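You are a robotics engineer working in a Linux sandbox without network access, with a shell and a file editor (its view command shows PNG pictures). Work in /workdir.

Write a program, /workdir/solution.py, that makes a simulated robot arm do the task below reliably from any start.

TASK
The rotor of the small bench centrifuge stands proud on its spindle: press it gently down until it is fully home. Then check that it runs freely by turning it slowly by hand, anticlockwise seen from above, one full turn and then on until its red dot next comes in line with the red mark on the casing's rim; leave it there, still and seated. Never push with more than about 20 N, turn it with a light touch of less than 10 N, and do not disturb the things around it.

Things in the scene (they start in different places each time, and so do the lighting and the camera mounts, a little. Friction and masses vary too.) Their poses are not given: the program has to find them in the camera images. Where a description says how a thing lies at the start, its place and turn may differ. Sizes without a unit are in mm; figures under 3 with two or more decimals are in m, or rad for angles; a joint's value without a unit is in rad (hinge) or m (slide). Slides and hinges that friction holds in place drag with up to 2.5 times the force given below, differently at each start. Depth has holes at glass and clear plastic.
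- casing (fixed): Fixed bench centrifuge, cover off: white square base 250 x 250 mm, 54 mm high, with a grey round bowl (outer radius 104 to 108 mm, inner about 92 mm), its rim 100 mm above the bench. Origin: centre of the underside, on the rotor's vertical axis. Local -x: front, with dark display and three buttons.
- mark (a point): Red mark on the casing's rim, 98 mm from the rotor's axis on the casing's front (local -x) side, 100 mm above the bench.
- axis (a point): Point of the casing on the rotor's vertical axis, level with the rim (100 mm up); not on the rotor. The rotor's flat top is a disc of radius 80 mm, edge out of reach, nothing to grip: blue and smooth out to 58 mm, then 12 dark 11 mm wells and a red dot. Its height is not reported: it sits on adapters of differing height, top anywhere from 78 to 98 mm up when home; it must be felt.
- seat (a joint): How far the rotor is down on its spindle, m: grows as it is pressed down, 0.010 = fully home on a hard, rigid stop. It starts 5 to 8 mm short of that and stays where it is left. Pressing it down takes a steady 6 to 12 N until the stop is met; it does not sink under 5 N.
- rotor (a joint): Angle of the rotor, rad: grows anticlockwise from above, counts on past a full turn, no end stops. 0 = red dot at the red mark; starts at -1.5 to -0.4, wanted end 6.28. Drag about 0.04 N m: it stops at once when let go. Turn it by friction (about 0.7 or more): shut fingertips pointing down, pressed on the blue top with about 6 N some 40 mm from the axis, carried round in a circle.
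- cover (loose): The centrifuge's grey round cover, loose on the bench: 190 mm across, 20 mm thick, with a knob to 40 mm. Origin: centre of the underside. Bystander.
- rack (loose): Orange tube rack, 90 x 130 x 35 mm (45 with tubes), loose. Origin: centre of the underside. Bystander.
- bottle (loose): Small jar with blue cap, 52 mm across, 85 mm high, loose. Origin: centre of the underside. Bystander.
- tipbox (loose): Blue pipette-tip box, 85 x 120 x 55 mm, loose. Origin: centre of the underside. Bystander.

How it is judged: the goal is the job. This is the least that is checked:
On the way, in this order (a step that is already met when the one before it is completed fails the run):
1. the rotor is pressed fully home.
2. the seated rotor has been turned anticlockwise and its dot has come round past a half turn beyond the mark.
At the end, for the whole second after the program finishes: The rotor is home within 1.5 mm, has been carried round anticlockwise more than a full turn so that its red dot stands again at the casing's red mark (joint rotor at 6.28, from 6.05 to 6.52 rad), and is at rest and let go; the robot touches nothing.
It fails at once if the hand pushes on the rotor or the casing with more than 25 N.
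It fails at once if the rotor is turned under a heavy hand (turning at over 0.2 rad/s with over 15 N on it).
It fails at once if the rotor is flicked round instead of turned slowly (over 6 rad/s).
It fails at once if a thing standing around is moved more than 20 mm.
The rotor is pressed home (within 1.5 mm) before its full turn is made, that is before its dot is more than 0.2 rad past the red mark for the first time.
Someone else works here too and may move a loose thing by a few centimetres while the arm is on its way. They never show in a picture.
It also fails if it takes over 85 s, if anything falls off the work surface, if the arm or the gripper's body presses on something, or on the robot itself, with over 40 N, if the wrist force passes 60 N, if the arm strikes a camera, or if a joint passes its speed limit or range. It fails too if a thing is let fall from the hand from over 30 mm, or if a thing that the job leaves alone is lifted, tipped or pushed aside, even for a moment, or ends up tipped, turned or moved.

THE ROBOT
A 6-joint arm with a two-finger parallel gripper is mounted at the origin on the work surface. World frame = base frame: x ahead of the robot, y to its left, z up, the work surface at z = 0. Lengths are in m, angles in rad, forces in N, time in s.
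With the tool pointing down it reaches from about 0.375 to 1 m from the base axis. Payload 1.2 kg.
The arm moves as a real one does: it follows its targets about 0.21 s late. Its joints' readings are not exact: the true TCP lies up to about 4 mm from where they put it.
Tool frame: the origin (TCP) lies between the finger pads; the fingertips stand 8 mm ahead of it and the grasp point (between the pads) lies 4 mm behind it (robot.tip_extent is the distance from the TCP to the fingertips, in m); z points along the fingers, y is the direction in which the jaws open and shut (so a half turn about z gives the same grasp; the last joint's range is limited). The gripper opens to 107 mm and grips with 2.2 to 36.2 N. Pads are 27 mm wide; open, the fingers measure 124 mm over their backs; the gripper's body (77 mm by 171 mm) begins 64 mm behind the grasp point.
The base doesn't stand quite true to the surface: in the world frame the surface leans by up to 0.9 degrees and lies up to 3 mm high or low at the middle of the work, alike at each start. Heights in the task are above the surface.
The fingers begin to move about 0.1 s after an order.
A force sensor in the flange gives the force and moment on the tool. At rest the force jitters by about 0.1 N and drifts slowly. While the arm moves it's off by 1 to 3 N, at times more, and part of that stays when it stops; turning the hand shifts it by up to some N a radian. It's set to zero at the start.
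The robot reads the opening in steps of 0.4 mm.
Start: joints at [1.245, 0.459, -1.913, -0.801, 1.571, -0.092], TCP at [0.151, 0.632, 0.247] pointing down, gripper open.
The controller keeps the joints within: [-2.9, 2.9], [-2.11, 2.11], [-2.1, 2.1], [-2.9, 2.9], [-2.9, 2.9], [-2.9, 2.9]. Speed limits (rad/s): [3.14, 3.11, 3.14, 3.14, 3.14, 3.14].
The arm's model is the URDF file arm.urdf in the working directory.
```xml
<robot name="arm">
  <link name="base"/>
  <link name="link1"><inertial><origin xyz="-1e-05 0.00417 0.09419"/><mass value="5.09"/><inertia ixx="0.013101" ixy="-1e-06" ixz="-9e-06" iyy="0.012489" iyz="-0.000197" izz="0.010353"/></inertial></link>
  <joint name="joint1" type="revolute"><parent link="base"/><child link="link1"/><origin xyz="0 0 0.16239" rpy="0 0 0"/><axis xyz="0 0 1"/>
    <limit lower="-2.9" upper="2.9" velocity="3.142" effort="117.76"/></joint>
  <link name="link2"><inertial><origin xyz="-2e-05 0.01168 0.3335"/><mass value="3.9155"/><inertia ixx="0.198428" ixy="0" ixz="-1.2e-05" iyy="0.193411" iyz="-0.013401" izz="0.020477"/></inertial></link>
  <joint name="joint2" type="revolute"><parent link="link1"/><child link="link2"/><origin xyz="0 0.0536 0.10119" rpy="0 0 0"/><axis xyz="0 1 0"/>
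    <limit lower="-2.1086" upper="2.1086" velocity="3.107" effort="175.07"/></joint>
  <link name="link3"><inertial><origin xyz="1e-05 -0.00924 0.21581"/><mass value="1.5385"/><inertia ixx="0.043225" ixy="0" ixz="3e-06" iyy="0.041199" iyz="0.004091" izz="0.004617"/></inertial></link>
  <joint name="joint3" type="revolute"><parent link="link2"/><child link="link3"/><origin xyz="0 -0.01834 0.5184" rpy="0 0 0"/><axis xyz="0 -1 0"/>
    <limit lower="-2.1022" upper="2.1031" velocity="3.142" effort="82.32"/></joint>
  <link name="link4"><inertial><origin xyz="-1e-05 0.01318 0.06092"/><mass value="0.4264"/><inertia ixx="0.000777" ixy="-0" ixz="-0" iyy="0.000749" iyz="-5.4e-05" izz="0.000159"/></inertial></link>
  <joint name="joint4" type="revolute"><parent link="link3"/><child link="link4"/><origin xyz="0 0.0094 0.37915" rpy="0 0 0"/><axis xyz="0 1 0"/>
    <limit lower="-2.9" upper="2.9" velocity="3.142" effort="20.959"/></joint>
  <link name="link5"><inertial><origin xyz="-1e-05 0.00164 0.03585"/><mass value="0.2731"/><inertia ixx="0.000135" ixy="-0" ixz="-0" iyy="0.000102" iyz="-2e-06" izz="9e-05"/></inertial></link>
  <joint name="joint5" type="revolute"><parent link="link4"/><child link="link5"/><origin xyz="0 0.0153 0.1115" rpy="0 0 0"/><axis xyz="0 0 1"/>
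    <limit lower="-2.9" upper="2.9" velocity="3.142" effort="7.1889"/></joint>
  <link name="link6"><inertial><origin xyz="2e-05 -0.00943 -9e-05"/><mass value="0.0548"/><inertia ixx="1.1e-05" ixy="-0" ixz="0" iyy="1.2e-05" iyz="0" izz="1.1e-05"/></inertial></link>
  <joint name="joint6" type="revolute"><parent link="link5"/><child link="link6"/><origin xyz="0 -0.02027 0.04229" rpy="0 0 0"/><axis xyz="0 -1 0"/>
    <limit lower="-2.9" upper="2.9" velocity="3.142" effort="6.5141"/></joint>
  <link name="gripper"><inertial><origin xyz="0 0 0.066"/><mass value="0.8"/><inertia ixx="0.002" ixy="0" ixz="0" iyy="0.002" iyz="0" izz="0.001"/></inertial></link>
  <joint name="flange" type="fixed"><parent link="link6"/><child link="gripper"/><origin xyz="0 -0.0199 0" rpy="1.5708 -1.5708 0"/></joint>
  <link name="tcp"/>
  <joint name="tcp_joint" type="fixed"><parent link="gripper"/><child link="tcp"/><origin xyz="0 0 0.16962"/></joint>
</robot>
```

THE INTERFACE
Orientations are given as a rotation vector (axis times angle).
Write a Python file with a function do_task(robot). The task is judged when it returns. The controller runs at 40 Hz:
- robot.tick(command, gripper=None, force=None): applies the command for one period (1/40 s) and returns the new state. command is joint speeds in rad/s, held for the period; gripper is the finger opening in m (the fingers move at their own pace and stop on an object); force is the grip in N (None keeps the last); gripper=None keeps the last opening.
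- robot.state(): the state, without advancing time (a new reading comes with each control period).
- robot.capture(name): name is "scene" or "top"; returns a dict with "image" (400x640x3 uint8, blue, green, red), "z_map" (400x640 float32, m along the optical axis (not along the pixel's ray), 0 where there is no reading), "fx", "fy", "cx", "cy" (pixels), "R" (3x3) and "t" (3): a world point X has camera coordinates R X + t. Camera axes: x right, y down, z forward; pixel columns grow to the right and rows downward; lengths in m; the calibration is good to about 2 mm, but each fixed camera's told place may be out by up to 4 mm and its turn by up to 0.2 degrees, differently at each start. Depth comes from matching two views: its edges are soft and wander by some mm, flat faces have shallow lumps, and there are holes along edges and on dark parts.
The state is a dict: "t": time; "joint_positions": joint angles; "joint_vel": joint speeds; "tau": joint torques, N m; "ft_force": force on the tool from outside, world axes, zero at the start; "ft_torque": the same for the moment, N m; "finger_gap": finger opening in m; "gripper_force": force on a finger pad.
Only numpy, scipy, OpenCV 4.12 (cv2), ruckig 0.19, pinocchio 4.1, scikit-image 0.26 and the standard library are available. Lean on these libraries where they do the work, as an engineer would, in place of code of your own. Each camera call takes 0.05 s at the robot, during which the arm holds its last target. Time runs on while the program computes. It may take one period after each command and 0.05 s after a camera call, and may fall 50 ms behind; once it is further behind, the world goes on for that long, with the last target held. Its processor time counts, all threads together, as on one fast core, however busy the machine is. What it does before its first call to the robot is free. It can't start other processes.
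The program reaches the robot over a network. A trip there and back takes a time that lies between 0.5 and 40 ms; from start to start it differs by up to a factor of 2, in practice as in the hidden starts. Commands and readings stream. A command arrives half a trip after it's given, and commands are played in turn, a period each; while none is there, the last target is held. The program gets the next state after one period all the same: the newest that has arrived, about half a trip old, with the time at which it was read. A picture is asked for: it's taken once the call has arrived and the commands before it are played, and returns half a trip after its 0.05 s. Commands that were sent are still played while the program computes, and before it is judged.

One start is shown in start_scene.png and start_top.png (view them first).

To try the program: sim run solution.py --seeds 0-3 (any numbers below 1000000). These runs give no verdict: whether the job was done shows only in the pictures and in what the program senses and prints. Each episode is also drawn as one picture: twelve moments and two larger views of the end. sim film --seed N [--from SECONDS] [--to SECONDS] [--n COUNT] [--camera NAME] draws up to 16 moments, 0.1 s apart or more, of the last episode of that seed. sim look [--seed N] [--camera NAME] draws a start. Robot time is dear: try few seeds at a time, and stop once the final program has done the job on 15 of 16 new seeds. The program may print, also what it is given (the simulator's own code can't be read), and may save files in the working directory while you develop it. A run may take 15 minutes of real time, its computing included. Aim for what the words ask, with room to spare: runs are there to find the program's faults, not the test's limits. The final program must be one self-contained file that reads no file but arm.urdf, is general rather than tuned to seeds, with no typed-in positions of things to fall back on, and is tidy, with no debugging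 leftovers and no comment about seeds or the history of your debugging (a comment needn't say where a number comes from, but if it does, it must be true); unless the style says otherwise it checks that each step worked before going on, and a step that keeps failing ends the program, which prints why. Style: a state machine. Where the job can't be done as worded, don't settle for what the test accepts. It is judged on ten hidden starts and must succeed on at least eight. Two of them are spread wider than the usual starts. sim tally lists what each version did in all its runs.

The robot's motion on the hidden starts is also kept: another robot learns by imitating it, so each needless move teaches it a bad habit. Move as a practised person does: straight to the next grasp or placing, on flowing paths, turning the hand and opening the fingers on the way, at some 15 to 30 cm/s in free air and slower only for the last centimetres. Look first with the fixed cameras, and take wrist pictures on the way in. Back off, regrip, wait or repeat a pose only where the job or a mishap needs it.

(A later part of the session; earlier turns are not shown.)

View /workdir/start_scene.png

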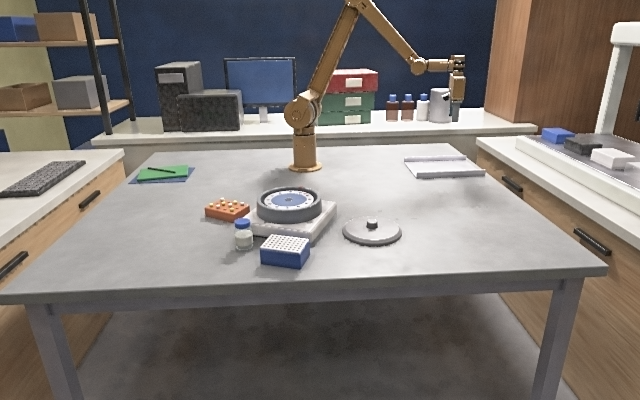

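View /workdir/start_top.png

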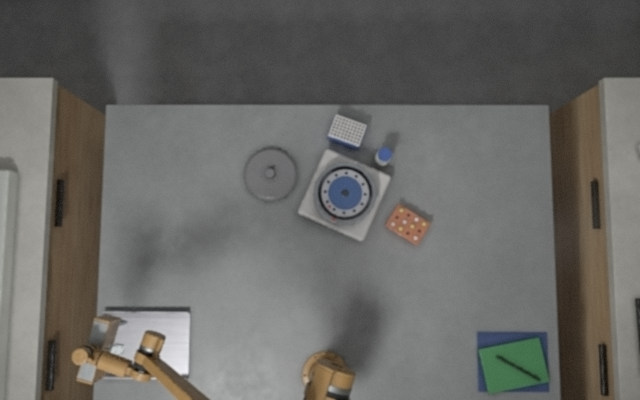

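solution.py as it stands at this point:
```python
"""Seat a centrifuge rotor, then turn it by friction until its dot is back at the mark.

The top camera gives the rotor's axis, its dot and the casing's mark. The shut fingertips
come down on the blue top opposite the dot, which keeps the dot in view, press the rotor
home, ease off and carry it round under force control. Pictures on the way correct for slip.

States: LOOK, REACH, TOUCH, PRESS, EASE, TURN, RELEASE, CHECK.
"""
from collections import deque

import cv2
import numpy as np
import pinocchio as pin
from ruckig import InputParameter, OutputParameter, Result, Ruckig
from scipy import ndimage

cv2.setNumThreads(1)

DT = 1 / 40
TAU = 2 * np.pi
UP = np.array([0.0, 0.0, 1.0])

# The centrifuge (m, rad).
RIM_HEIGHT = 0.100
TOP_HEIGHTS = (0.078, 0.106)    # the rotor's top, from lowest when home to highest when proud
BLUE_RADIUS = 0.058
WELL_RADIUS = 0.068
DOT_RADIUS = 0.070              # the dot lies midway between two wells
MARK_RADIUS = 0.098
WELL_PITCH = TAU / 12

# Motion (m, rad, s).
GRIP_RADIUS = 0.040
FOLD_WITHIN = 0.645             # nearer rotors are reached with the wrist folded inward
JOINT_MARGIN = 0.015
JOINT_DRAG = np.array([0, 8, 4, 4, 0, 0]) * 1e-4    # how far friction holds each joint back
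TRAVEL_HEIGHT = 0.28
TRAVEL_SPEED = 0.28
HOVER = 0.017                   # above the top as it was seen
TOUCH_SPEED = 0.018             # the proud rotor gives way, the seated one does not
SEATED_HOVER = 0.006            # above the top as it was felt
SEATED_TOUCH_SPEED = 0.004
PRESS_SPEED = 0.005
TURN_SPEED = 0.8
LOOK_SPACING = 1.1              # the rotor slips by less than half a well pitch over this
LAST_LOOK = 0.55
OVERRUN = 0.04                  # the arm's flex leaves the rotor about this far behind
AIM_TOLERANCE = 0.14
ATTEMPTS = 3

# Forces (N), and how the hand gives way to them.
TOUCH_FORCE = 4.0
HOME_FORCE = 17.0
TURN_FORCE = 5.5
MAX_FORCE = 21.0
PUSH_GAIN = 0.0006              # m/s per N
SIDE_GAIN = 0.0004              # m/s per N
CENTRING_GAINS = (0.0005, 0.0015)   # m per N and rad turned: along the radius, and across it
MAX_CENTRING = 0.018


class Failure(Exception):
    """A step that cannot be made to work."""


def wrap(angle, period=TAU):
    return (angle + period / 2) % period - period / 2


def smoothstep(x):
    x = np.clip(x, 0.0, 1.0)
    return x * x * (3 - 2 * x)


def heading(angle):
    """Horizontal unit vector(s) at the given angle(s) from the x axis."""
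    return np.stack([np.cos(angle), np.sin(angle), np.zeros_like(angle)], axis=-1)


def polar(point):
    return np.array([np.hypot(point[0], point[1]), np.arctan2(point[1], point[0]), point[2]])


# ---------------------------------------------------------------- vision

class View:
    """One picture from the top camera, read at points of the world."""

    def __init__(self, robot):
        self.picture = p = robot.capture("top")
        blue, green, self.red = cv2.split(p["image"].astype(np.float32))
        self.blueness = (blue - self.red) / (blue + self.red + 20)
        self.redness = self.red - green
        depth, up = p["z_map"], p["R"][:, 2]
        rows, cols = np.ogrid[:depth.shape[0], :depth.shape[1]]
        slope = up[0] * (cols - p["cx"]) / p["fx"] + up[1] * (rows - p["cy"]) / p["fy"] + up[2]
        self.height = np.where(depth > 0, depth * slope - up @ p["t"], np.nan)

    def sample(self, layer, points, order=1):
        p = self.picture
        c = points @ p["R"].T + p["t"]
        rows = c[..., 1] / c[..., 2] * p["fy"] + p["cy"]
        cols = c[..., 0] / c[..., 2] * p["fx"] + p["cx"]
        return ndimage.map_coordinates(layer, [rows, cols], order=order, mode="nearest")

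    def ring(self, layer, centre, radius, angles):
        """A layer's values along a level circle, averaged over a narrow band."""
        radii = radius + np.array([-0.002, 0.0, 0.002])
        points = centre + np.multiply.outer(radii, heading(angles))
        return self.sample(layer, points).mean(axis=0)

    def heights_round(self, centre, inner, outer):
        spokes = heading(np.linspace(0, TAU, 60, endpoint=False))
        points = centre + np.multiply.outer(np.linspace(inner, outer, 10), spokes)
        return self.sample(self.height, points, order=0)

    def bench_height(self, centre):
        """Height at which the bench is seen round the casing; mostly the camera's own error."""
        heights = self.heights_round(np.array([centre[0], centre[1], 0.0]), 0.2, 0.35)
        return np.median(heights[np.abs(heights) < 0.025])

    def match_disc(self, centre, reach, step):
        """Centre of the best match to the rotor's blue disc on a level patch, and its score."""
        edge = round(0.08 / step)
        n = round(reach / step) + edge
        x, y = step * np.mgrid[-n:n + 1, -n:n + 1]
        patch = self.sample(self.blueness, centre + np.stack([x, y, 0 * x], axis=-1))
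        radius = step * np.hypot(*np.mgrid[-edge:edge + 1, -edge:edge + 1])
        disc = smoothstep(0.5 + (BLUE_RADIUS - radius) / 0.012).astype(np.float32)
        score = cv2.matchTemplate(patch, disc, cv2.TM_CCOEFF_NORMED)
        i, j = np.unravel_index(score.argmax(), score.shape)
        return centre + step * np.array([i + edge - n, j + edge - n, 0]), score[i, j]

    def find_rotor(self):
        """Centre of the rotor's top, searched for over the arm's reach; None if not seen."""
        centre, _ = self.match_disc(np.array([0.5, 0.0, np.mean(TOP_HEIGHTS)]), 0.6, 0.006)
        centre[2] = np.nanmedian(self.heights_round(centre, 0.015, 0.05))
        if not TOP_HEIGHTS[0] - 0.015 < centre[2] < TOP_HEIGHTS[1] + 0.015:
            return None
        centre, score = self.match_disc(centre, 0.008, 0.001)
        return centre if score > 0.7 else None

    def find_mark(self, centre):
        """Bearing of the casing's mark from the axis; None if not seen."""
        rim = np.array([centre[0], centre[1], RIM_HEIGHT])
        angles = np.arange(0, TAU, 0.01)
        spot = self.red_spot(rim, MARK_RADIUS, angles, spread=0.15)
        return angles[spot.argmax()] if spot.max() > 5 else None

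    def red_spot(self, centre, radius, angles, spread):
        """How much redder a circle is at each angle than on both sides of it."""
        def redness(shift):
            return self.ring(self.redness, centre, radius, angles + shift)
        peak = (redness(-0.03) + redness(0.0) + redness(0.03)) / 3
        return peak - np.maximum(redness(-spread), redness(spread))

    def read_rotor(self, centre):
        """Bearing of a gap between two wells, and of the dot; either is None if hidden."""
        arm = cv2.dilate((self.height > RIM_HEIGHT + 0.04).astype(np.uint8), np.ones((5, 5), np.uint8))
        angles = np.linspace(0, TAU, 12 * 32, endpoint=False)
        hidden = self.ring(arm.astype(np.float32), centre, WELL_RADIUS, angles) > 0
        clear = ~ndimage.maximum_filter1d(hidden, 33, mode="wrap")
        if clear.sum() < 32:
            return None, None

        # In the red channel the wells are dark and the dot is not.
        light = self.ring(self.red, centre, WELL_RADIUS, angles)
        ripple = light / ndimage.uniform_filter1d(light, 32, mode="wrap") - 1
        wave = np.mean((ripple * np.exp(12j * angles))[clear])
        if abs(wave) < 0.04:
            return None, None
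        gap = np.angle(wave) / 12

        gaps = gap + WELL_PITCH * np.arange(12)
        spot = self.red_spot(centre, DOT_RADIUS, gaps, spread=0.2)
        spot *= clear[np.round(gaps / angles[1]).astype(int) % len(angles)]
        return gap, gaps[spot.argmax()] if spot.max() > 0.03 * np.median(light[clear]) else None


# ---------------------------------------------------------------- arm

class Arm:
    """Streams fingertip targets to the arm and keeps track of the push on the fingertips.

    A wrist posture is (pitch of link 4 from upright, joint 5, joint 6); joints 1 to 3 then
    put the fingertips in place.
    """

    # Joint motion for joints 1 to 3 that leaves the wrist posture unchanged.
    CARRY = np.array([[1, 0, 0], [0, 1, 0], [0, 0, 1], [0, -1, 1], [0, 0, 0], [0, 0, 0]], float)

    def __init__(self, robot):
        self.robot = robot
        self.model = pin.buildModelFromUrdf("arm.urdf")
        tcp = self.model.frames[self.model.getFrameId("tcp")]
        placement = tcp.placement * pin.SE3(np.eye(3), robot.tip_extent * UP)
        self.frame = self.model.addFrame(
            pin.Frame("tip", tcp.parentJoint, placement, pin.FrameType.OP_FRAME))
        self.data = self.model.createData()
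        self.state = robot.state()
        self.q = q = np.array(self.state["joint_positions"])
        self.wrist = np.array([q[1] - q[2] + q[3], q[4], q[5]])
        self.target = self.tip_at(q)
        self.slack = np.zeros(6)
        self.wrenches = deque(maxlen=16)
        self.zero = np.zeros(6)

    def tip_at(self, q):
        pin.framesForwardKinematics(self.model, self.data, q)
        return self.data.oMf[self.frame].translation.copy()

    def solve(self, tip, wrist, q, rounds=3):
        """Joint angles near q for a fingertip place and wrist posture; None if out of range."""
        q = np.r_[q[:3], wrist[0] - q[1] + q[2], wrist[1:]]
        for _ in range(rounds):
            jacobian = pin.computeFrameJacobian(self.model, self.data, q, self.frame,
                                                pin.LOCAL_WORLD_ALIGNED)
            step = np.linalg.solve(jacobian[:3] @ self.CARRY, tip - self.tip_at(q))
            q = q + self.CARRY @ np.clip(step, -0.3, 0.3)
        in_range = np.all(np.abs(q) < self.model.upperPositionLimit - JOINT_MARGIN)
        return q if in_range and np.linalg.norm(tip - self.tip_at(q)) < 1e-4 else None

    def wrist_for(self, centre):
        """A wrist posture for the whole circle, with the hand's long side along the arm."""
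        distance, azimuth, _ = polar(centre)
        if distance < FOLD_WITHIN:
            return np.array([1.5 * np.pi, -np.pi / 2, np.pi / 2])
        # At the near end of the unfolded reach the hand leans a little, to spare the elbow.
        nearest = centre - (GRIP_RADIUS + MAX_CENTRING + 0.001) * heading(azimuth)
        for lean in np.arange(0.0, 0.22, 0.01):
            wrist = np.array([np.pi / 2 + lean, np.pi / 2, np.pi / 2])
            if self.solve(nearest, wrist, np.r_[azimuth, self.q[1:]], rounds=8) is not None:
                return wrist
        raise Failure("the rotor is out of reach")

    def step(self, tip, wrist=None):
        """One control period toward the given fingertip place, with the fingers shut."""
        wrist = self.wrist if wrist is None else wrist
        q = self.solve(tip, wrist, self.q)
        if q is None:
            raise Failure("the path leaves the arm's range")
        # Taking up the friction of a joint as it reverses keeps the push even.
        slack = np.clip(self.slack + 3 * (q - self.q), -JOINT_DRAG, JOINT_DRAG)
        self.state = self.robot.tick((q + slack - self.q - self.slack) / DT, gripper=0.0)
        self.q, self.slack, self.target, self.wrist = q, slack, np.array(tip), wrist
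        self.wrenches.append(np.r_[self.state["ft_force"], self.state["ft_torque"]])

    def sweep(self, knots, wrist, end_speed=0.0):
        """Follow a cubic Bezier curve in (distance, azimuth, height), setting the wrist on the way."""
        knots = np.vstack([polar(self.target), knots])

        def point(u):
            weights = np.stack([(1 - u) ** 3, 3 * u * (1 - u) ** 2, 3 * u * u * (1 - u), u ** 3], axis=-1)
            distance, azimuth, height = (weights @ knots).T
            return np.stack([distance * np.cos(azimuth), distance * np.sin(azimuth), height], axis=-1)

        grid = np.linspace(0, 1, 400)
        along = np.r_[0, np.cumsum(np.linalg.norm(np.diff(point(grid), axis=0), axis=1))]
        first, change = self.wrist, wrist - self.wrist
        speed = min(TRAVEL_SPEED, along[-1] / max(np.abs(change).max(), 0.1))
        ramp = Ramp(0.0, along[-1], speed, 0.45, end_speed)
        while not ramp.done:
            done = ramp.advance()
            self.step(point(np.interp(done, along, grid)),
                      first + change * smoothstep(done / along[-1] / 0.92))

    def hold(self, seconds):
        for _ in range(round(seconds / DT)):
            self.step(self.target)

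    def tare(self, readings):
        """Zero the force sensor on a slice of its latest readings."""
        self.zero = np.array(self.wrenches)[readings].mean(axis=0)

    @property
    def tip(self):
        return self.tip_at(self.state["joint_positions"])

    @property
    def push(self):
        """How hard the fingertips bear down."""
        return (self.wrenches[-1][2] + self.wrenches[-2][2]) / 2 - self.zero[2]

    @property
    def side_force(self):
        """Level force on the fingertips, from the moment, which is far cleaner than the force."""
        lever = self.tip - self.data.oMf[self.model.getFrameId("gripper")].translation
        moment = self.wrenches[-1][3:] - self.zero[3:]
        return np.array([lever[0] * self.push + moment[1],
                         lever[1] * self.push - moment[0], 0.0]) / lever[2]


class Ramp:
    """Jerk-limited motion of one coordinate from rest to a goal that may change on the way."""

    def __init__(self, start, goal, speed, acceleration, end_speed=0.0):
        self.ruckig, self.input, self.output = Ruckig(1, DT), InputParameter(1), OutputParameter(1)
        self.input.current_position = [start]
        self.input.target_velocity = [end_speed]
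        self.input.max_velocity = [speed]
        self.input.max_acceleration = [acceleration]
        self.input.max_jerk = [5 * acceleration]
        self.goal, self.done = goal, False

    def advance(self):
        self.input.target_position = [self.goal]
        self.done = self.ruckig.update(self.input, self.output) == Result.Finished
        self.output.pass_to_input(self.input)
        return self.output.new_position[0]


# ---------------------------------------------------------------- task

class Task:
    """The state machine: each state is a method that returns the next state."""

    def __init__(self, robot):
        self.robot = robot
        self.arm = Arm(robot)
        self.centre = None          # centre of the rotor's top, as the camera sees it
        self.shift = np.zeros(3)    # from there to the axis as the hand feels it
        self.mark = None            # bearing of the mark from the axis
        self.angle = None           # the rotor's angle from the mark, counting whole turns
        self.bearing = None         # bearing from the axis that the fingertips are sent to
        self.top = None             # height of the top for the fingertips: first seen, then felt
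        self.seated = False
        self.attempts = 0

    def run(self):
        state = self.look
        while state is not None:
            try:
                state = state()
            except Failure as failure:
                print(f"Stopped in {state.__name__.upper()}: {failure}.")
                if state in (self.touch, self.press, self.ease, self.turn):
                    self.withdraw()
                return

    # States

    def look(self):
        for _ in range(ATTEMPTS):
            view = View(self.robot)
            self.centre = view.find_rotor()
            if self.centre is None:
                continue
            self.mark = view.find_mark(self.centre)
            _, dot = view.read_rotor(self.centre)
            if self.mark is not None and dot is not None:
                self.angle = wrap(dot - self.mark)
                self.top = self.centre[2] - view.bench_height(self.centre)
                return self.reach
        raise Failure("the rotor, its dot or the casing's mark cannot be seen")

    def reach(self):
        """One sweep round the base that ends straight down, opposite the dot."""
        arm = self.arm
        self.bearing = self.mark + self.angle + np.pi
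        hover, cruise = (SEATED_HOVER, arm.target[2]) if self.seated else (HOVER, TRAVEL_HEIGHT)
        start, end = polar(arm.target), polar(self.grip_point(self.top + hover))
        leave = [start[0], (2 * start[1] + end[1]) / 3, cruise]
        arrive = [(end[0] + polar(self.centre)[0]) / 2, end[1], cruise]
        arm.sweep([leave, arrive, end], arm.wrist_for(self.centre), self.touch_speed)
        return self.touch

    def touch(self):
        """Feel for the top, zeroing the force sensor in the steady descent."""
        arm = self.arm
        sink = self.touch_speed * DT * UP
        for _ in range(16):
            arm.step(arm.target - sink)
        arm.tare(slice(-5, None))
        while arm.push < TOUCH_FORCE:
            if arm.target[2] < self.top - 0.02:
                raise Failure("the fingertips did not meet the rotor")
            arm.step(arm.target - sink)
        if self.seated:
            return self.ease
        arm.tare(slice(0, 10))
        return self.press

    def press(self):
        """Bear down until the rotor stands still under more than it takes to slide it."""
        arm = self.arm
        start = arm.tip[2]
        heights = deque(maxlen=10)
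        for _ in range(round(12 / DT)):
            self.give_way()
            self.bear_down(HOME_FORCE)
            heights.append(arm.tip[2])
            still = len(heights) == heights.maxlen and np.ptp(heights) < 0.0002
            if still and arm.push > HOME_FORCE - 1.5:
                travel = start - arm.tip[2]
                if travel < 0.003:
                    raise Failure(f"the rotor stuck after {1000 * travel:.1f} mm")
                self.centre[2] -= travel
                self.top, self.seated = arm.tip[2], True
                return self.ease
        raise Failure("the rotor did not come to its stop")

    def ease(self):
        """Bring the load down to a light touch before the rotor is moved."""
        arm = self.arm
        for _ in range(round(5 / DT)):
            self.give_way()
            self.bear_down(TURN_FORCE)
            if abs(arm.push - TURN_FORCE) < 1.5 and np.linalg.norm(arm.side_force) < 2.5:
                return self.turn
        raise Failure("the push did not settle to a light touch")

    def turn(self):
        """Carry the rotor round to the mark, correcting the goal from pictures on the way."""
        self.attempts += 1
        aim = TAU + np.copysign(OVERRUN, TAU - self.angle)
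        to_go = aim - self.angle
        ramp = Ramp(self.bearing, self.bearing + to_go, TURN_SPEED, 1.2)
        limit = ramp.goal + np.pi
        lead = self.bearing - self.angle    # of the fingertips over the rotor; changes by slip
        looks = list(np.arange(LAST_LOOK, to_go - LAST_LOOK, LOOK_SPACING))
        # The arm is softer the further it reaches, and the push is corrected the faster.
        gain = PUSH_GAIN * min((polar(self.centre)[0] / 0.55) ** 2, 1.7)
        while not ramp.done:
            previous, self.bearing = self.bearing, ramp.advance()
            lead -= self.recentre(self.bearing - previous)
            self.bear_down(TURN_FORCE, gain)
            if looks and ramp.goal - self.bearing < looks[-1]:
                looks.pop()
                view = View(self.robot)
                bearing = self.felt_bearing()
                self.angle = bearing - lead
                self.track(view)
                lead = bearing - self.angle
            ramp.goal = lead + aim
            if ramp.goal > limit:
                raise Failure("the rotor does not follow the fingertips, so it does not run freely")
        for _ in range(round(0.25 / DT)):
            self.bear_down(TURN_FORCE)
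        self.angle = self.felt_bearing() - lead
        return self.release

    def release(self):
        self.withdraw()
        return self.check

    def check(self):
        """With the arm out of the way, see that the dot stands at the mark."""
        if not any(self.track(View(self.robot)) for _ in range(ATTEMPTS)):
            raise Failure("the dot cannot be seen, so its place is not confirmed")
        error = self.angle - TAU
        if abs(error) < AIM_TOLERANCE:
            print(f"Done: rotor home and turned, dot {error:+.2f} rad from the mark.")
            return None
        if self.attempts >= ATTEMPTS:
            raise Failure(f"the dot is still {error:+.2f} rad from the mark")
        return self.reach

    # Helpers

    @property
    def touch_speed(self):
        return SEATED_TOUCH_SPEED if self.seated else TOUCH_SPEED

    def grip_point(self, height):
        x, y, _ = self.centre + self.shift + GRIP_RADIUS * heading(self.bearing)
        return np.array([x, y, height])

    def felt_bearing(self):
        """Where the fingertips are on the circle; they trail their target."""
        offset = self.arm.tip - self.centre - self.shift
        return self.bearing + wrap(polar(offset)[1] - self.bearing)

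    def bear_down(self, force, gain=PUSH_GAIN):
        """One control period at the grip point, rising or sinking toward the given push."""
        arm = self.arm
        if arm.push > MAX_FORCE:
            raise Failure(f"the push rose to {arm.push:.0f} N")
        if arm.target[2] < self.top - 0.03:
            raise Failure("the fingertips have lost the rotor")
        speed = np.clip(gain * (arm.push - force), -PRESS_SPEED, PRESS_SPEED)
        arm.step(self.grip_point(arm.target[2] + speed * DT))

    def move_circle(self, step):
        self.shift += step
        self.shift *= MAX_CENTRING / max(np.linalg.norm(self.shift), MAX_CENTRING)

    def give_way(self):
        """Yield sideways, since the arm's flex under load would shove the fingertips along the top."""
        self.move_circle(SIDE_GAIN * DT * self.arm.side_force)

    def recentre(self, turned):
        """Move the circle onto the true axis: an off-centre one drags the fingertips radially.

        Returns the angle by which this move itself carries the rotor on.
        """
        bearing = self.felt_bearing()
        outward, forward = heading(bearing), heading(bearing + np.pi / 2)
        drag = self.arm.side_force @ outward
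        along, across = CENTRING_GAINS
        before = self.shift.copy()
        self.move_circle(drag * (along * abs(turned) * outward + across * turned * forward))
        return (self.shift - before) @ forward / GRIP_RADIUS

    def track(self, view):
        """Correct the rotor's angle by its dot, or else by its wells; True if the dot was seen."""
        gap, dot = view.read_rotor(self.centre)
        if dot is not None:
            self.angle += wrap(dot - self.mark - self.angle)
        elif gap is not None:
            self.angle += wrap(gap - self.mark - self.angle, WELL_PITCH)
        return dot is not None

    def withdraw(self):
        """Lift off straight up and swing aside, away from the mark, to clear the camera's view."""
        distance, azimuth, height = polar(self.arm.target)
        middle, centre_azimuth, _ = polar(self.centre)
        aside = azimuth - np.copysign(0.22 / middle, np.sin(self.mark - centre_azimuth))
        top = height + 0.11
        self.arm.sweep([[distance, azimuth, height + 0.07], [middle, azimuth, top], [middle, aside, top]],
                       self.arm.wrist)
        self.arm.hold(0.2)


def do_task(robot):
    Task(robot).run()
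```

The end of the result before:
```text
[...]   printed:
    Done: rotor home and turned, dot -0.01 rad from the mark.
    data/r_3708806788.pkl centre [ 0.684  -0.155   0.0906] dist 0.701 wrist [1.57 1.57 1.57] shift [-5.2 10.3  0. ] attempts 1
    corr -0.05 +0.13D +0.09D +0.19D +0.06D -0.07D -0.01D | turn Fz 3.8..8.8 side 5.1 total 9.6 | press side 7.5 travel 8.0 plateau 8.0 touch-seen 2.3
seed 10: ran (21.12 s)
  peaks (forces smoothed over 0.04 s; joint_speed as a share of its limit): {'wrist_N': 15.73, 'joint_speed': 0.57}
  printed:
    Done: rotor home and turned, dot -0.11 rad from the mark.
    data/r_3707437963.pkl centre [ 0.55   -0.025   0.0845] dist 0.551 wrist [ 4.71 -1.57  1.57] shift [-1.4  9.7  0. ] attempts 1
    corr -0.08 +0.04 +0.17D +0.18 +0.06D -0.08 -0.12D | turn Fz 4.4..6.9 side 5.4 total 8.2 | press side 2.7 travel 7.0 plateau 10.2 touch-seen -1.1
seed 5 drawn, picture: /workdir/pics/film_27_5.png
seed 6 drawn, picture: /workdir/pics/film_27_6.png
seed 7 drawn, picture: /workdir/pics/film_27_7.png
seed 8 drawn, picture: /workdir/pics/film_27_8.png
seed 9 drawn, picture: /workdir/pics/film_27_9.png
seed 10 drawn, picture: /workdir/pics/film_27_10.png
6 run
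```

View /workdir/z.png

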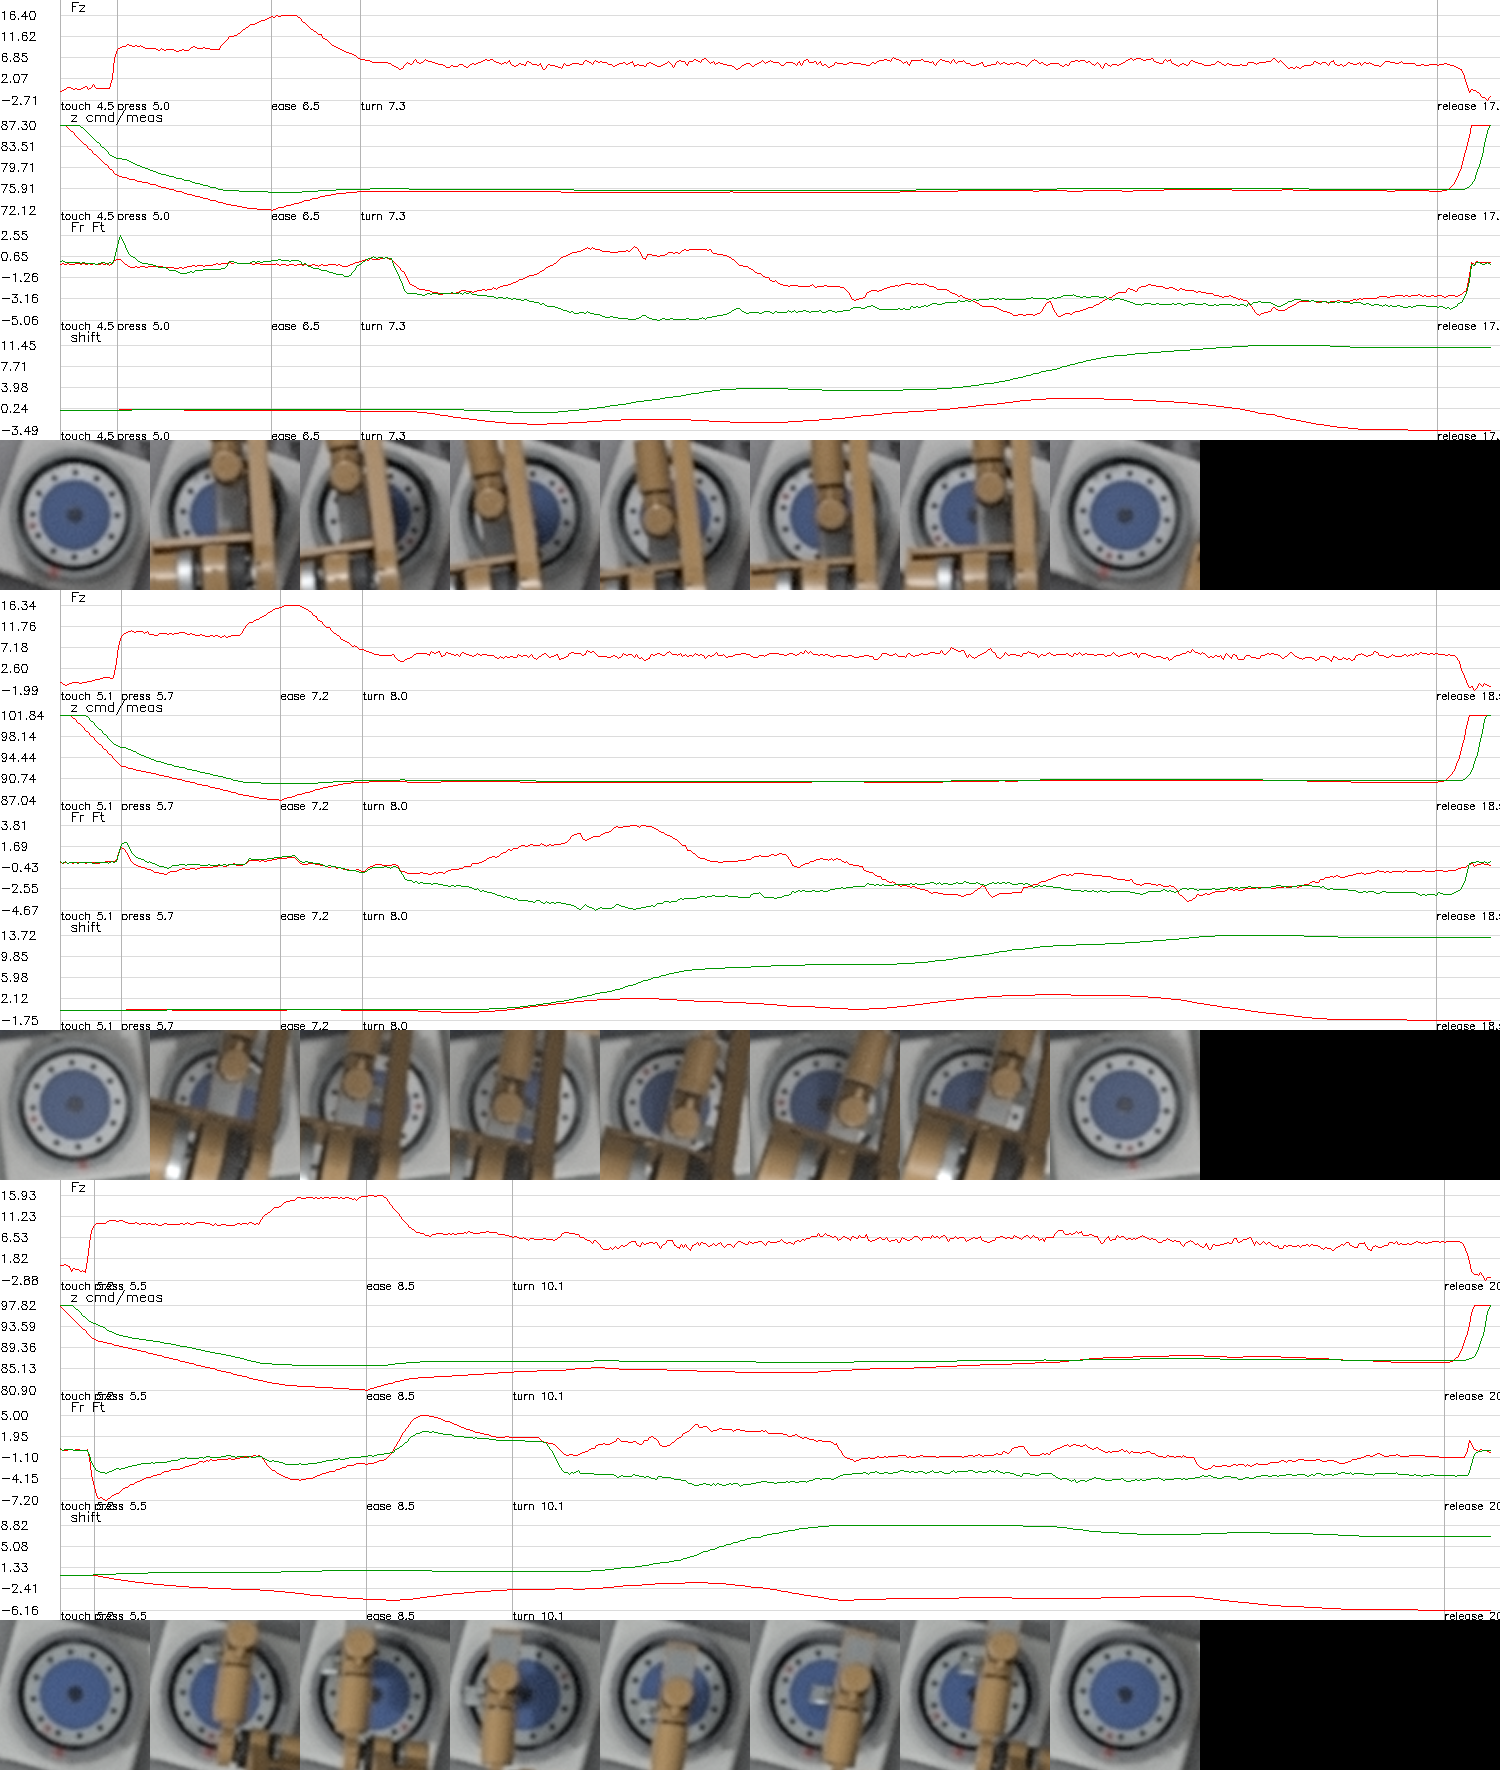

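```bash
cd /workdir; python3 - <<'E'
s=open('solution.py').read()
def rep(a,b):
    global s
    assert s.count(a)==1,a
    s=s.replace(a,b)
rep("OVERRUN = 0.04                  # the arm's flex leaves the rotor about this far behind","OVERRUN = 0.08                  # flex and the last slip leave the rotor about this far behind")
rep("HOME_FORCE = 17.0\n","PRESS_FORCE = 17.5\nHOME_FORCE = 15.0               # more than the rotor can resist before its stop\n")
rep("self.bear_down(HOME_FORCE)","self.bear_down(PRESS_FORCE)")
rep("arm.push > HOME_FORCE - 1.5","arm.push > HOME_FORCE")
rep("LOOK_SPACING = 1.1              # the rotor slips by less than half a well pitch over this\nLAST_LOOK = 0.55\n","LOOK_SPACING = 1.1              # turn between pictures; the wells only show small slips\nLAST_LOOK = 0.55                # turn left to go at the last picture\n")
rep('''        for _ in range(round(5 / DT)):
''','''        for period in range(round(6 / DT)):
''')
rep('''            if abs(arm.push - TURN_FORCE) < 1.5 and np.linalg.norm(arm.side_force) < 2.5:
''','''            relaxed = np.linalg.norm(arm.side_force) < 2.5 or period * DT > 2.5
            if relaxed and abs(arm.push - TURN_FORCE) < 1.5:
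''')
rep("home, ease off and carry it round under force control. Pictures on the way correct for slip.\n\nStates: LOOK, REACH, TOUCH, PRESS, EASE, TURN, RELEASE, CHECK.","home, ease off and carry it round under force control. Pictures on the way correct for slip.\n\nStates: LOOK, REACH, TOUCH, PRESS, EASE, TURN, RELEASE, CHECK. If CHECK finds the dot off\nthe mark, the machine goes back to REACH and skips PRESS.")
open('solution.py','w').write(s)
E
cat solution.py; sim run solution.py --seeds 100-107
```

```text
"""Seat a centrifuge rotor, then turn it by friction until its dot is back at the mark.

The top camera gives the rotor's axis, its dot and the casing's mark. The shut fingertips
come down on the blue top opposite the dot, which keeps the dot in view, press the rotor
home, ease off and carry it round under force control. Pictures on the way correct for slip.

States: LOOK, REACH, TOUCH, PRESS, EASE, TURN, RELEASE, CHECK. If CHECK finds the dot off
the mark, the machine goes back to REACH and skips PRESS.
"""
from collections import deque

import cv2
import numpy as np
import pinocchio as pin
from ruckig import InputParameter, OutputParameter, Result, Ruckig
from scipy import ndimage

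cv2.setNumThreads(1)

DT = 1 / 40
TAU = 2 * np.pi
UP = np.array([0.0, 0.0, 1.0])

# The centrifuge (m, rad).
RIM_HEIGHT = 0.100
TOP_HEIGHTS = (0.078, 0.106)    # the rotor's top, from lowest when home to highest when proud
BLUE_RADIUS = 0.058
WELL_RADIUS = 0.068
DOT_RADIUS = 0.070              # the dot lies midway between two wells
MARK_RADIUS = 0.098
WELL_PITCH = TAU / 12

# Motion (m, rad, s).
GRIP_RADIUS = 0.040
FOLD_WITHIN = 0.645             # nearer rotors are reached with the wrist folded inward
JOINT_MARGIN = 0.015
JOINT_DRAG = np.array([0, 8, 4, 4, 0, 0]) * 1e-4    # how far friction holds each joint back
TRAVEL_HEIGHT = 0.28
TRAVEL_SPEED = 0.28
HOVER = 0.017                   # above the top as it was seen
TOUCH_SPEED = 0.018             # the proud rotor gives way, the seated one does not
SEATED_HOVER = 0.006            # above the top as it was felt
SEATED_TOUCH_SPEED = 0.004
PRESS_SPEED = 0.005
TURN_SPEED = 0.8
LOOK_SPACING = 1.1              # turn between pictures; the wells only show small slips
LAST_LOOK = 0.55                # turn left to go at the last picture
OVERRUN = 0.08                  # flex and the last slip leave the rotor about this far behind
AIM_TOLERANCE = 0.14
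ATTEMPTS = 3

# Forces (N), and how the hand gives way to them.
TOUCH_FORCE = 4.0
PRESS_FORCE = 17.5
HOME_FORCE = 15.0               # more than the rotor can resist before its stop
TURN_FORCE = 5.5
MAX_FORCE = 21.0
PUSH_GAIN = 0.0006              # m/s per N
SIDE_GAIN = 0.0004              # m/s per N
CENTRING_GAINS = (0.0005, 0.0015)   # m per N and rad turned: along the radius, and across it
MAX_CENTRING = 0.018


class Failure(Exception):
    """A step that cannot be made to work."""


def wrap(angle, period=TAU):
    return (angle + period / 2) % period - period / 2


def smoothstep(x):
    x = np.clip(x, 0.0, 1.0)
    return x * x * (3 - 2 * x)


def heading(angle):
    """Horizontal unit vector(s) at the given angle(s) from the x axis."""
    return np.stack([np.cos(angle), np.sin(angle), np.zeros_like(angle)], axis=-1)


def polar(point):
    return np.array([np.hypot(point[0], point[1]), np.arctan2(point[1], point[0]), point[2]])


# ---------------------------------------------------------------- vision

class View:
    """One picture from the top camera, read at points of the world."""

    def __init__(self, robot):
        self.picture = p = robot.capture("top")
        blue, green, self.red = cv2.split(p["image"].astype(np.float32))
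        self.blueness = (blue - self.red) / (blue + self.red + 20)
        self.redness = self.red - green
        depth, up = p["z_map"], p["R"][:, 2]
        rows, cols = np.ogrid[:depth.shape[0], :depth.shape[1]]
        slope = up[0] * (cols - p["cx"]) / p["fx"] + up[1] * (rows - p["cy"]) / p["fy"] + up[2]
        self.height = np.where(depth > 0, depth * slope - up @ p["t"], np.nan)

    def sample(self, layer, points, order=1):
        p = self.picture
        c = points @ p["R"].T + p["t"]
        rows = c[..., 1] / c[..., 2] * p["fy"] + p["cy"]
        cols = c[..., 0] / c[..., 2] * p["fx"] + p["cx"]
        return ndimage.map_coordinates(layer, [rows, cols], order=order, mode="nearest")

    def ring(self, layer, centre, radius, angles):
        """A layer's values along a level circle, averaged over a narrow band."""
        radii = radius + np.array([-0.002, 0.0, 0.002])
        points = centre + np.multiply.outer(radii, heading(angles))
        return self.sample(layer, points).mean(axis=0)

    def heights_round(self, centre, inner, outer):
        spokes = heading(np.linspace(0, TAU, 60, endpoint=False))
        points = centre + np.multiply.outer(np.linspace(inner, outer, 10), spokes)
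        return self.sample(self.height, points, order=0)

    def bench_height(self, centre):
        """Height at which the bench is seen round the casing; mostly the camera's own error."""
        heights = self.heights_round(np.array([centre[0], centre[1], 0.0]), 0.2, 0.35)
        return np.median(heights[np.abs(heights) < 0.025])

    def match_disc(self, centre, reach, step):
        """Centre of the best match to the rotor's blue disc on a level patch, and its score."""
        edge = round(0.08 / step)
        n = round(reach / step) + edge
        x, y = step * np.mgrid[-n:n + 1, -n:n + 1]
        patch = self.sample(self.blueness, centre + np.stack([x, y, 0 * x], axis=-1))
        radius = step * np.hypot(*np.mgrid[-edge:edge + 1, -edge:edge + 1])
        disc = smoothstep(0.5 + (BLUE_RADIUS - radius) / 0.012).astype(np.float32)
        score = cv2.matchTemplate(patch, disc, cv2.TM_CCOEFF_NORMED)
        i, j = np.unravel_index(score.argmax(), score.shape)
        return centre + step * np.array([i + edge - n, j + edge - n, 0]), score[i, j]

    def find_rotor(self):
        """Centre of the rotor's top, searched for over the arm's reach; None if not seen."""
        centre, _ = self.match_disc(np.array([0.5, 0.0, np.mean(TOP_HEIGHTS)]), 0.6, 0.006)
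        centre[2] = np.nanmedian(self.heights_round(centre, 0.015, 0.05))
        if not TOP_HEIGHTS[0] - 0.015 < centre[2] < TOP_HEIGHTS[1] + 0.015:
            return None
        centre, score = self.match_disc(centre, 0.008, 0.001)
        return centre if score > 0.7 else None

    def find_mark(self, centre):
        """Bearing of the casing's mark from the axis; None if not seen."""
        rim = np.array([centre[0], centre[1], RIM_HEIGHT])
        angles = np.arange(0, TAU, 0.01)
        spot = self.red_spot(rim, MARK_RADIUS, angles, spread=0.15)
        return angles[spot.argmax()] if spot.max() > 5 else None

    def red_spot(self, centre, radius, angles, spread):
        """How much redder a circle is at each angle than on both sides of it."""
        def redness(shift):
            return self.ring(self.redness, centre, radius, angles + shift)
        peak = (redness(-0.03) + redness(0.0) + redness(0.03)) / 3
        return peak - np.maximum(redness(-spread), redness(spread))

    def read_rotor(self, centre):
        """Bearing of a gap between two wells, and of the dot; either is None if hidden."""
        arm = cv2.dilate((self.height > RIM_HEIGHT + 0.04).astype(np.uint8), np.ones((5, 5), np.uint8))
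        angles = np.linspace(0, TAU, 12 * 32, endpoint=False)
        hidden = self.ring(arm.astype(np.float32), centre, WELL_RADIUS, angles) > 0
        clear = ~ndimage.maximum_filter1d(hidden, 33, mode="wrap")
        if clear.sum() < 32:
            return None, None

        # In the red channel the wells are dark and the dot is not.
        light = self.ring(self.red, centre, WELL_RADIUS, angles)
        ripple = light / ndimage.uniform_filter1d(light, 32, mode="wrap") - 1
        wave = np.mean((ripple * np.exp(12j * angles))[clear])
        if abs(wave) < 0.04:
            return None, None
        gap = np.angle(wave) / 12

        gaps = gap + WELL_PITCH * np.arange(12)
        spot = self.red_spot(centre, DOT_RADIUS, gaps, spread=0.2)
        spot *= clear[np.round(gaps / angles[1]).astype(int) % len(angles)]
        return gap, gaps[spot.argmax()] if spot.max() > 0.03 * np.median(light[clear]) else None


# ---------------------------------------------------------------- arm

class Arm:
    """Streams fingertip targets to the arm and keeps track of the push on the fingertips.

    A wrist posture is (pitch of link 4 from upright, joint 5, joint 6); joints 1 to 3 then
    put the fingertips in place.
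    """

    # Joint motion for joints 1 to 3 that leaves the wrist posture unchanged.
    CARRY = np.array([[1, 0, 0], [0, 1, 0], [0, 0, 1], [0, -1, 1], [0, 0, 0], [0, 0, 0]], float)

    def __init__(self, robot):
        self.robot = robot
        self.model = pin.buildModelFromUrdf("arm.urdf")
        tcp = self.model.frames[self.model.getFrameId("tcp")]
        placement = tcp.placement * pin.SE3(np.eye(3), robot.tip_extent * UP)
        self.frame = self.model.addFrame(
            pin.Frame("tip", tcp.parentJoint, placement, pin.FrameType.OP_FRAME))
        self.data = self.model.createData()
        self.state = robot.state()
        self.q = q = np.array(self.state["joint_positions"])
        self.wrist = np.array([q[1] - q[2] + q[3], q[4], q[5]])
        self.target = self.tip_at(q)
        self.slack = np.zeros(6)
        self.wrenches = deque(maxlen=16)
        self.zero = np.zeros(6)

    def tip_at(self, q):
        pin.framesForwardKinematics(self.model, self.data, q)
        return self.data.oMf[self.frame].translation.copy()

    def solve(self, tip, wrist, q, rounds=3):
        """Joint angles near q for a fingertip place and wrist posture; None if out of range."""
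        q = np.r_[q[:3], wrist[0] - q[1] + q[2], wrist[1:]]
        for _ in range(rounds):
            jacobian = pin.computeFrameJacobian(self.model, self.data, q, self.frame,
                                                pin.LOCAL_WORLD_ALIGNED)
            step = np.linalg.solve(jacobian[:3] @ self.CARRY, tip - self.tip_at(q))
            q = q + self.CARRY @ np.clip(step, -0.3, 0.3)
        in_range = np.all(np.abs(q) < self.model.upperPositionLimit - JOINT_MARGIN)
        return q if in_range and np.linalg.norm(tip - self.tip_at(q)) < 1e-4 else None

    def wrist_for(self, centre):
        """A wrist posture for the whole circle, with the hand's long side along the arm."""
        distance, azimuth, _ = polar(centre)
        if distance < FOLD_WITHIN:
            return np.array([1.5 * np.pi, -np.pi / 2, np.pi / 2])
        # At the near end of the unfolded reach the hand leans a little, to spare the elbow.
        nearest = centre - (GRIP_RADIUS + MAX_CENTRING + 0.001) * heading(azimuth)
        for lean in np.arange(0.0, 0.22, 0.01):
            wrist = np.array([np.pi / 2 + lean, np.pi / 2, np.pi / 2])
            if self.solve(nearest, wrist, np.r_[azimuth, self.q[1:]], rounds=8) is not None:
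                return wrist
        raise Failure("the rotor is out of reach")

    def step(self, tip, wrist=None):
        """One control period toward the given fingertip place, with the fingers shut."""
        wrist = self.wrist if wrist is None else wrist
        q = self.solve(tip, wrist, self.q)
        if q is None:
            raise Failure("the path leaves the arm's range")
        # Taking up the friction of a joint as it reverses keeps the push even.
        slack = np.clip(self.slack + 3 * (q - self.q), -JOINT_DRAG, JOINT_DRAG)
        self.state = self.robot.tick((q + slack - self.q - self.slack) / DT, gripper=0.0)
        self.q, self.slack, self.target, self.wrist = q, slack, np.array(tip), wrist
        self.wrenches.append(np.r_[self.state["ft_force"], self.state["ft_torque"]])

    def sweep(self, knots, wrist, end_speed=0.0):
        """Follow a cubic Bezier curve in (distance, azimuth, height), setting the wrist on the way."""
        knots = np.vstack([polar(self.target), knots])

        def point(u):
            weights = np.stack([(1 - u) ** 3, 3 * u * (1 - u) ** 2, 3 * u * u * (1 - u), u ** 3], axis=-1)
            distance, azimuth, height = (weights @ knots).T
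            return np.stack([distance * np.cos(azimuth), distance * np.sin(azimuth), height], axis=-1)

        grid = np.linspace(0, 1, 400)
        along = np.r_[0, np.cumsum(np.linalg.norm(np.diff(point(grid), axis=0), axis=1))]
        first, change = self.wrist, wrist - self.wrist
        speed = min(TRAVEL_SPEED, along[-1] / max(np.abs(change).max(), 0.1))
        ramp = Ramp(0.0, along[-1], speed, 0.45, end_speed)
        while not ramp.done:
            done = ramp.advance()
            self.step(point(np.interp(done, along, grid)),
                      first + change * smoothstep(done / along[-1] / 0.92))

    def hold(self, seconds):
        for _ in range(round(seconds / DT)):
            self.step(self.target)

    def tare(self, readings):
        """Zero the force sensor on a slice of its latest readings."""
        self.zero = np.array(self.wrenches)[readings].mean(axis=0)

    @property
    def tip(self):
        return self.tip_at(self.state["joint_positions"])

    @property
    def push(self):
        """How hard the fingertips bear down."""
        return (self.wrenches[-1][2] + self.wrenches[-2][2]) / 2 - self.zero[2]

    @property
    def side_force(self):
        """Level force on the fingertips, from the moment, which is far cleaner than the force."""
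        lever = self.tip - self.data.oMf[self.model.getFrameId("gripper")].translation
        moment = self.wrenches[-1][3:] - self.zero[3:]
        return np.array([lever[0] * self.push + moment[1],
                         lever[1] * self.push - moment[0], 0.0]) / lever[2]


class Ramp:
    """Jerk-limited motion of one coordinate from rest to a goal that may change on the way."""

    def __init__(self, start, goal, speed, acceleration, end_speed=0.0):
        self.ruckig, self.input, self.output = Ruckig(1, DT), InputParameter(1), OutputParameter(1)
        self.input.current_position = [start]
        self.input.target_velocity = [end_speed]
        self.input.max_velocity = [speed]
        self.input.max_acceleration = [acceleration]
        self.input.max_jerk = [5 * acceleration]
        self.goal, self.done = goal, False

    def advance(self):
        self.input.target_position = [self.goal]
        self.done = self.ruckig.update(self.input, self.output) == Result.Finished
        self.output.pass_to_input(self.input)
        return self.output.new_position[0]


# ---------------------------------------------------------------- task

class Task:
    """The state machine: each state is a method that returns the next state."""

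    def __init__(self, robot):
        self.robot = robot
        self.arm = Arm(robot)
        self.centre = None          # centre of the rotor's top, as the camera sees it
        self.shift = np.zeros(3)    # from there to the axis as the hand feels it
        self.mark = None            # bearing of the mark from the axis
        self.angle = None           # the rotor's angle from the mark, counting whole turns
        self.bearing = None         # bearing from the axis that the fingertips are sent to
        self.top = None             # height of the top for the fingertips: first seen, then felt
        self.seated = False
        self.attempts = 0

    def run(self):
        state = self.look
        while state is not None:
            try:
                state = state()
            except Failure as failure:
                print(f"Stopped in {state.__name__.upper()}: {failure}.")
                if state in (self.touch, self.press, self.ease, self.turn):
                    self.withdraw()
                return

    # States

    def look(self):
        for _ in range(ATTEMPTS):
            view = View(self.robot)
            self.centre = view.find_rotor()
            if self.centre is None:
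                continue
            self.mark = view.find_mark(self.centre)
            _, dot = view.read_rotor(self.centre)
            if self.mark is not None and dot is not None:
                self.angle = wrap(dot - self.mark)
                self.top = self.centre[2] - view.bench_height(self.centre)
                return self.reach
        raise Failure("the rotor, its dot or the casing's mark cannot be seen")

    def reach(self):
        """One sweep round the base that ends straight down, opposite the dot."""
        arm = self.arm
        self.bearing = self.mark + self.angle + np.pi
        hover, cruise = (SEATED_HOVER, arm.target[2]) if self.seated else (HOVER, TRAVEL_HEIGHT)
        start, end = polar(arm.target), polar(self.grip_point(self.top + hover))
        leave = [start[0], (2 * start[1] + end[1]) / 3, cruise]
        arrive = [(end[0] + polar(self.centre)[0]) / 2, end[1], cruise]
        arm.sweep([leave, arrive, end], arm.wrist_for(self.centre), self.touch_speed)
        return self.touch

    def touch(self):
        """Feel for the top, zeroing the force sensor in the steady descent."""
        arm = self.arm
        sink = self.touch_speed * DT * UP
        for _ in range(16):
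            arm.step(arm.target - sink)
        arm.tare(slice(-5, None))
        while arm.push < TOUCH_FORCE:
            if arm.target[2] < self.top - 0.02:
                raise Failure("the fingertips did not meet the rotor")
            arm.step(arm.target - sink)
        if self.seated:
            return self.ease
        arm.tare(slice(0, 10))
        return self.press

    def press(self):
        """Bear down until the rotor stands still under more than it takes to slide it."""
        arm = self.arm
        start = arm.tip[2]
        heights = deque(maxlen=10)
        for _ in range(round(12 / DT)):
            self.give_way()
            self.bear_down(PRESS_FORCE)
            heights.append(arm.tip[2])
            still = len(heights) == heights.maxlen and np.ptp(heights) < 0.0002
            if still and arm.push > HOME_FORCE:
                travel = start - arm.tip[2]
                if travel < 0.003:
                    raise Failure(f"the rotor stuck after {1000 * travel:.1f} mm")
                self.centre[2] -= travel
                self.top, self.seated = arm.tip[2], True
                return self.ease
        raise Failure("the rotor did not come to its stop")

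    def ease(self):
        """Bring the load down to a light touch before the rotor is moved."""
        arm = self.arm
        for period in range(round(6 / DT)):
            self.give_way()
            self.bear_down(TURN_FORCE)
            relaxed = np.linalg.norm(arm.side_force) < 2.5 or period * DT > 2.5
            if relaxed and abs(arm.push - TURN_FORCE) < 1.5:
                return self.turn
        raise Failure("the push did not settle to a light touch")

    def turn(self):
        """Carry the rotor round to the mark, correcting the goal from pictures on the way."""
        self.attempts += 1
        aim = TAU + np.copysign(OVERRUN, TAU - self.angle)
        to_go = aim - self.angle
        ramp = Ramp(self.bearing, self.bearing + to_go, TURN_SPEED, 1.2)
        limit = ramp.goal + np.pi
        lead = self.bearing - self.angle    # of the fingertips over the rotor; changes by slip
        looks = list(np.arange(LAST_LOOK, to_go - LAST_LOOK, LOOK_SPACING))
        # The arm is softer the further it reaches, and the push is corrected the faster.
        gain = PUSH_GAIN * min((polar(self.centre)[0] / 0.55) ** 2, 1.7)
        while not ramp.done:
            previous, self.bearing = self.bearing, ramp.advance()
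            lead -= self.recentre(self.bearing - previous)
            self.bear_down(TURN_FORCE, gain)
            if looks and ramp.goal - self.bearing < looks[-1]:
                looks.pop()
                view = View(self.robot)
                bearing = self.felt_bearing()
                self.angle = bearing - lead
                self.track(view)
                lead = bearing - self.angle
            ramp.goal = lead + aim
            if ramp.goal > limit:
                raise Failure("the rotor does not follow the fingertips, so it does not run freely")
        for _ in range(round(0.25 / DT)):
            self.bear_down(TURN_FORCE)
        self.angle = self.felt_bearing() - lead
        return self.release

    def release(self):
        self.withdraw()
        return self.check

    def check(self):
        """With the arm out of the way, see that the dot stands at the mark."""
        if not any(self.track(View(self.robot)) for _ in range(ATTEMPTS)):
            raise Failure("the dot cannot be seen, so its place is not confirmed")
        error = self.angle - TAU
        if abs(error) < AIM_TOLERANCE:
            print(f"Done: rotor home and turned, dot {error:+.2f} rad from the mark.")
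            return None
        if self.attempts >= ATTEMPTS:
            raise Failure(f"the dot is still {error:+.2f} rad from the mark")
        return self.reach

    # Helpers

    @property
    def touch_speed(self):
        return SEATED_TOUCH_SPEED if self.seated else TOUCH_SPEED

    def grip_point(self, height):
        x, y, _ = self.centre + self.shift + GRIP_RADIUS * heading(self.bearing)
        return np.array([x, y, height])

    def felt_bearing(self):
        """Where the fingertips are on the circle; they trail their target."""
        offset = self.arm.tip - self.centre - self.shift
        return self.bearing + wrap(polar(offset)[1] - self.bearing)

    def bear_down(self, force, gain=PUSH_GAIN):
        """One control period at the grip point, rising or sinking toward the given push."""
        arm = self.arm
        if arm.push > MAX_FORCE:
            raise Failure(f"the push rose to {arm.push:.0f} N")
        if arm.target[2] < self.top - 0.03:
            raise Failure("the fingertips have lost the rotor")
        speed = np.clip(gain * (arm.push - force), -PRESS_SPEED, PRESS_SPEED)
        arm.step(self.grip_point(arm.target[2] + speed * DT))

    def move_circle(self, step):
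        self.shift += step
        self.shift *= MAX_CENTRING / max(np.linalg.norm(self.shift), MAX_CENTRING)

    def give_way(self):
        """Yield sideways, since the arm's flex under load would shove the fingertips along the top."""
        self.move_circle(SIDE_GAIN * DT * self.arm.side_force)

    def recentre(self, turned):
        """Move the circle onto the true axis: an off-centre one drags the fingertips radially.

        Returns the angle by which this move itself carries the rotor on.
        """
        bearing = self.felt_bearing()
        outward, forward = heading(bearing), heading(bearing + np.pi / 2)
        drag = self.arm.side_force @ outward
        along, across = CENTRING_GAINS
        before = self.shift.copy()
        self.move_circle(drag * (along * abs(turned) * outward + across * turned * forward))
        return (self.shift - before) @ forward / GRIP_RADIUS

    def track(self, view):
        """Correct the rotor's angle by its dot, or else by its wells; True if the dot was seen."""
        gap, dot = view.read_rotor(self.centre)
        if dot is not None:
            self.angle += wrap(dot - self.mark - self.angle)
        elif gap is not None:
            self.angle += wrap(gap - self.mark - self.angle, WELL_PITCH)
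        return dot is not None

    def withdraw(self):
        """Lift off straight up and swing aside, away from the mark, to clear the camera's view."""
        distance, azimuth, height = polar(self.arm.target)
        middle, centre_azimuth, _ = polar(self.centre)
        aside = azimuth - np.copysign(0.22 / middle, np.sin(self.mark - centre_azimuth))
        top = height + 0.11
        self.arm.sweep([[distance, azimuth, height + 0.07], [middle, azimuth, top], [middle, aside, top]],
                       self.arm.wrist)
        self.arm.hold(0.2)


def do_task(robot):
    Task(robot).run()
seed 100: ran (22.32 s)
  peaks (forces smoothed over 0.04 s; joint_speed as a share of its limit): {'wrist_N': 16.02, 'joint_speed': 0.54}
  printed:
    Done: rotor home and turned, dot -0.09 rad from the mark.
seed 101: ran (21.6 s)
  peaks (forces smoothed over 0.04 s; joint_speed as a share of its limit): {'wrist_N': 15.35, 'joint_speed': 0.62}
  printed:
    Done: rotor home and turned, dot +0.05 rad from the mark.
seed 102: ran (21.58 s)
  peaks (forces smoothed over 0.04 s; joint_speed as a share of its limit): {'wrist_N': 16.14, 'joint_speed': 0.6}
  printed:
    Done: rotor home and turned, dot +0.03 rad from the mark.
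seed 103: ran (22.16 s)
  peaks (forces smoothed over 0.04 s; joint_speed as a share of its limit): {'wrist_N': 16.06, 'joint_speed': 0.52}
  printed:
    Done: rotor home and turned, dot +0.01 rad from the mark.
seed 104: ran (21.83 s)
  peaks (forces smoothed over 0.04 s; joint_speed as a share of its limit): {'wrist_N': 16.13, 'joint_speed': 0.28}
  printed:
    Done: rotor home and turned, dot +0.01 rad from the mark.
seed 105: ran (21.73 s)
  peaks (forces smoothed over 0.04 s; joint_speed as a share of its limit): {'wrist_N': 16.6, 'joint_speed': 0.61}
  printed:
    Done: rotor home and turned, dot -0.00 rad from the mark.
seed 106: ran (22.36 s)
  peaks (forces smoothed over 0.04 s; joint_speed as a share of its limit): {'wrist_N': 16.98, 'joint_speed': 0.56}
  printed:
    Done: rotor home and turned, dot -0.06 rad from the mark.
seed 107: ran (21.55 s)
  peaks (forces smoothed over 0.04 s; joint_speed as a share of its limit): {'wrist_N': 16.86, 'joint_speed': 0.53}
  printed:
    Done: rotor home and turned, dot -0.09 rad from the mark.
seed 100 drawn, picture: /workdir/pics/film_35_100.png
seed 101 drawn, picture: /workdir/pics/film_35_101.png
seed 102 drawn, picture: /workdir/pics/film_35_102.png
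seed 103 drawn, picture: /workdir/pics/film_35_103.png
seed 104 drawn, picture: /workdir/pics/film_35_104.png
seed 105 drawn, picture: /workdir/pics/film_35_105.png
seed 106 drawn, picture: /workdir/pics/film_35_106.png
seed 107 drawn, picture: /workdir/pics/film_35_107.png
8 run
```

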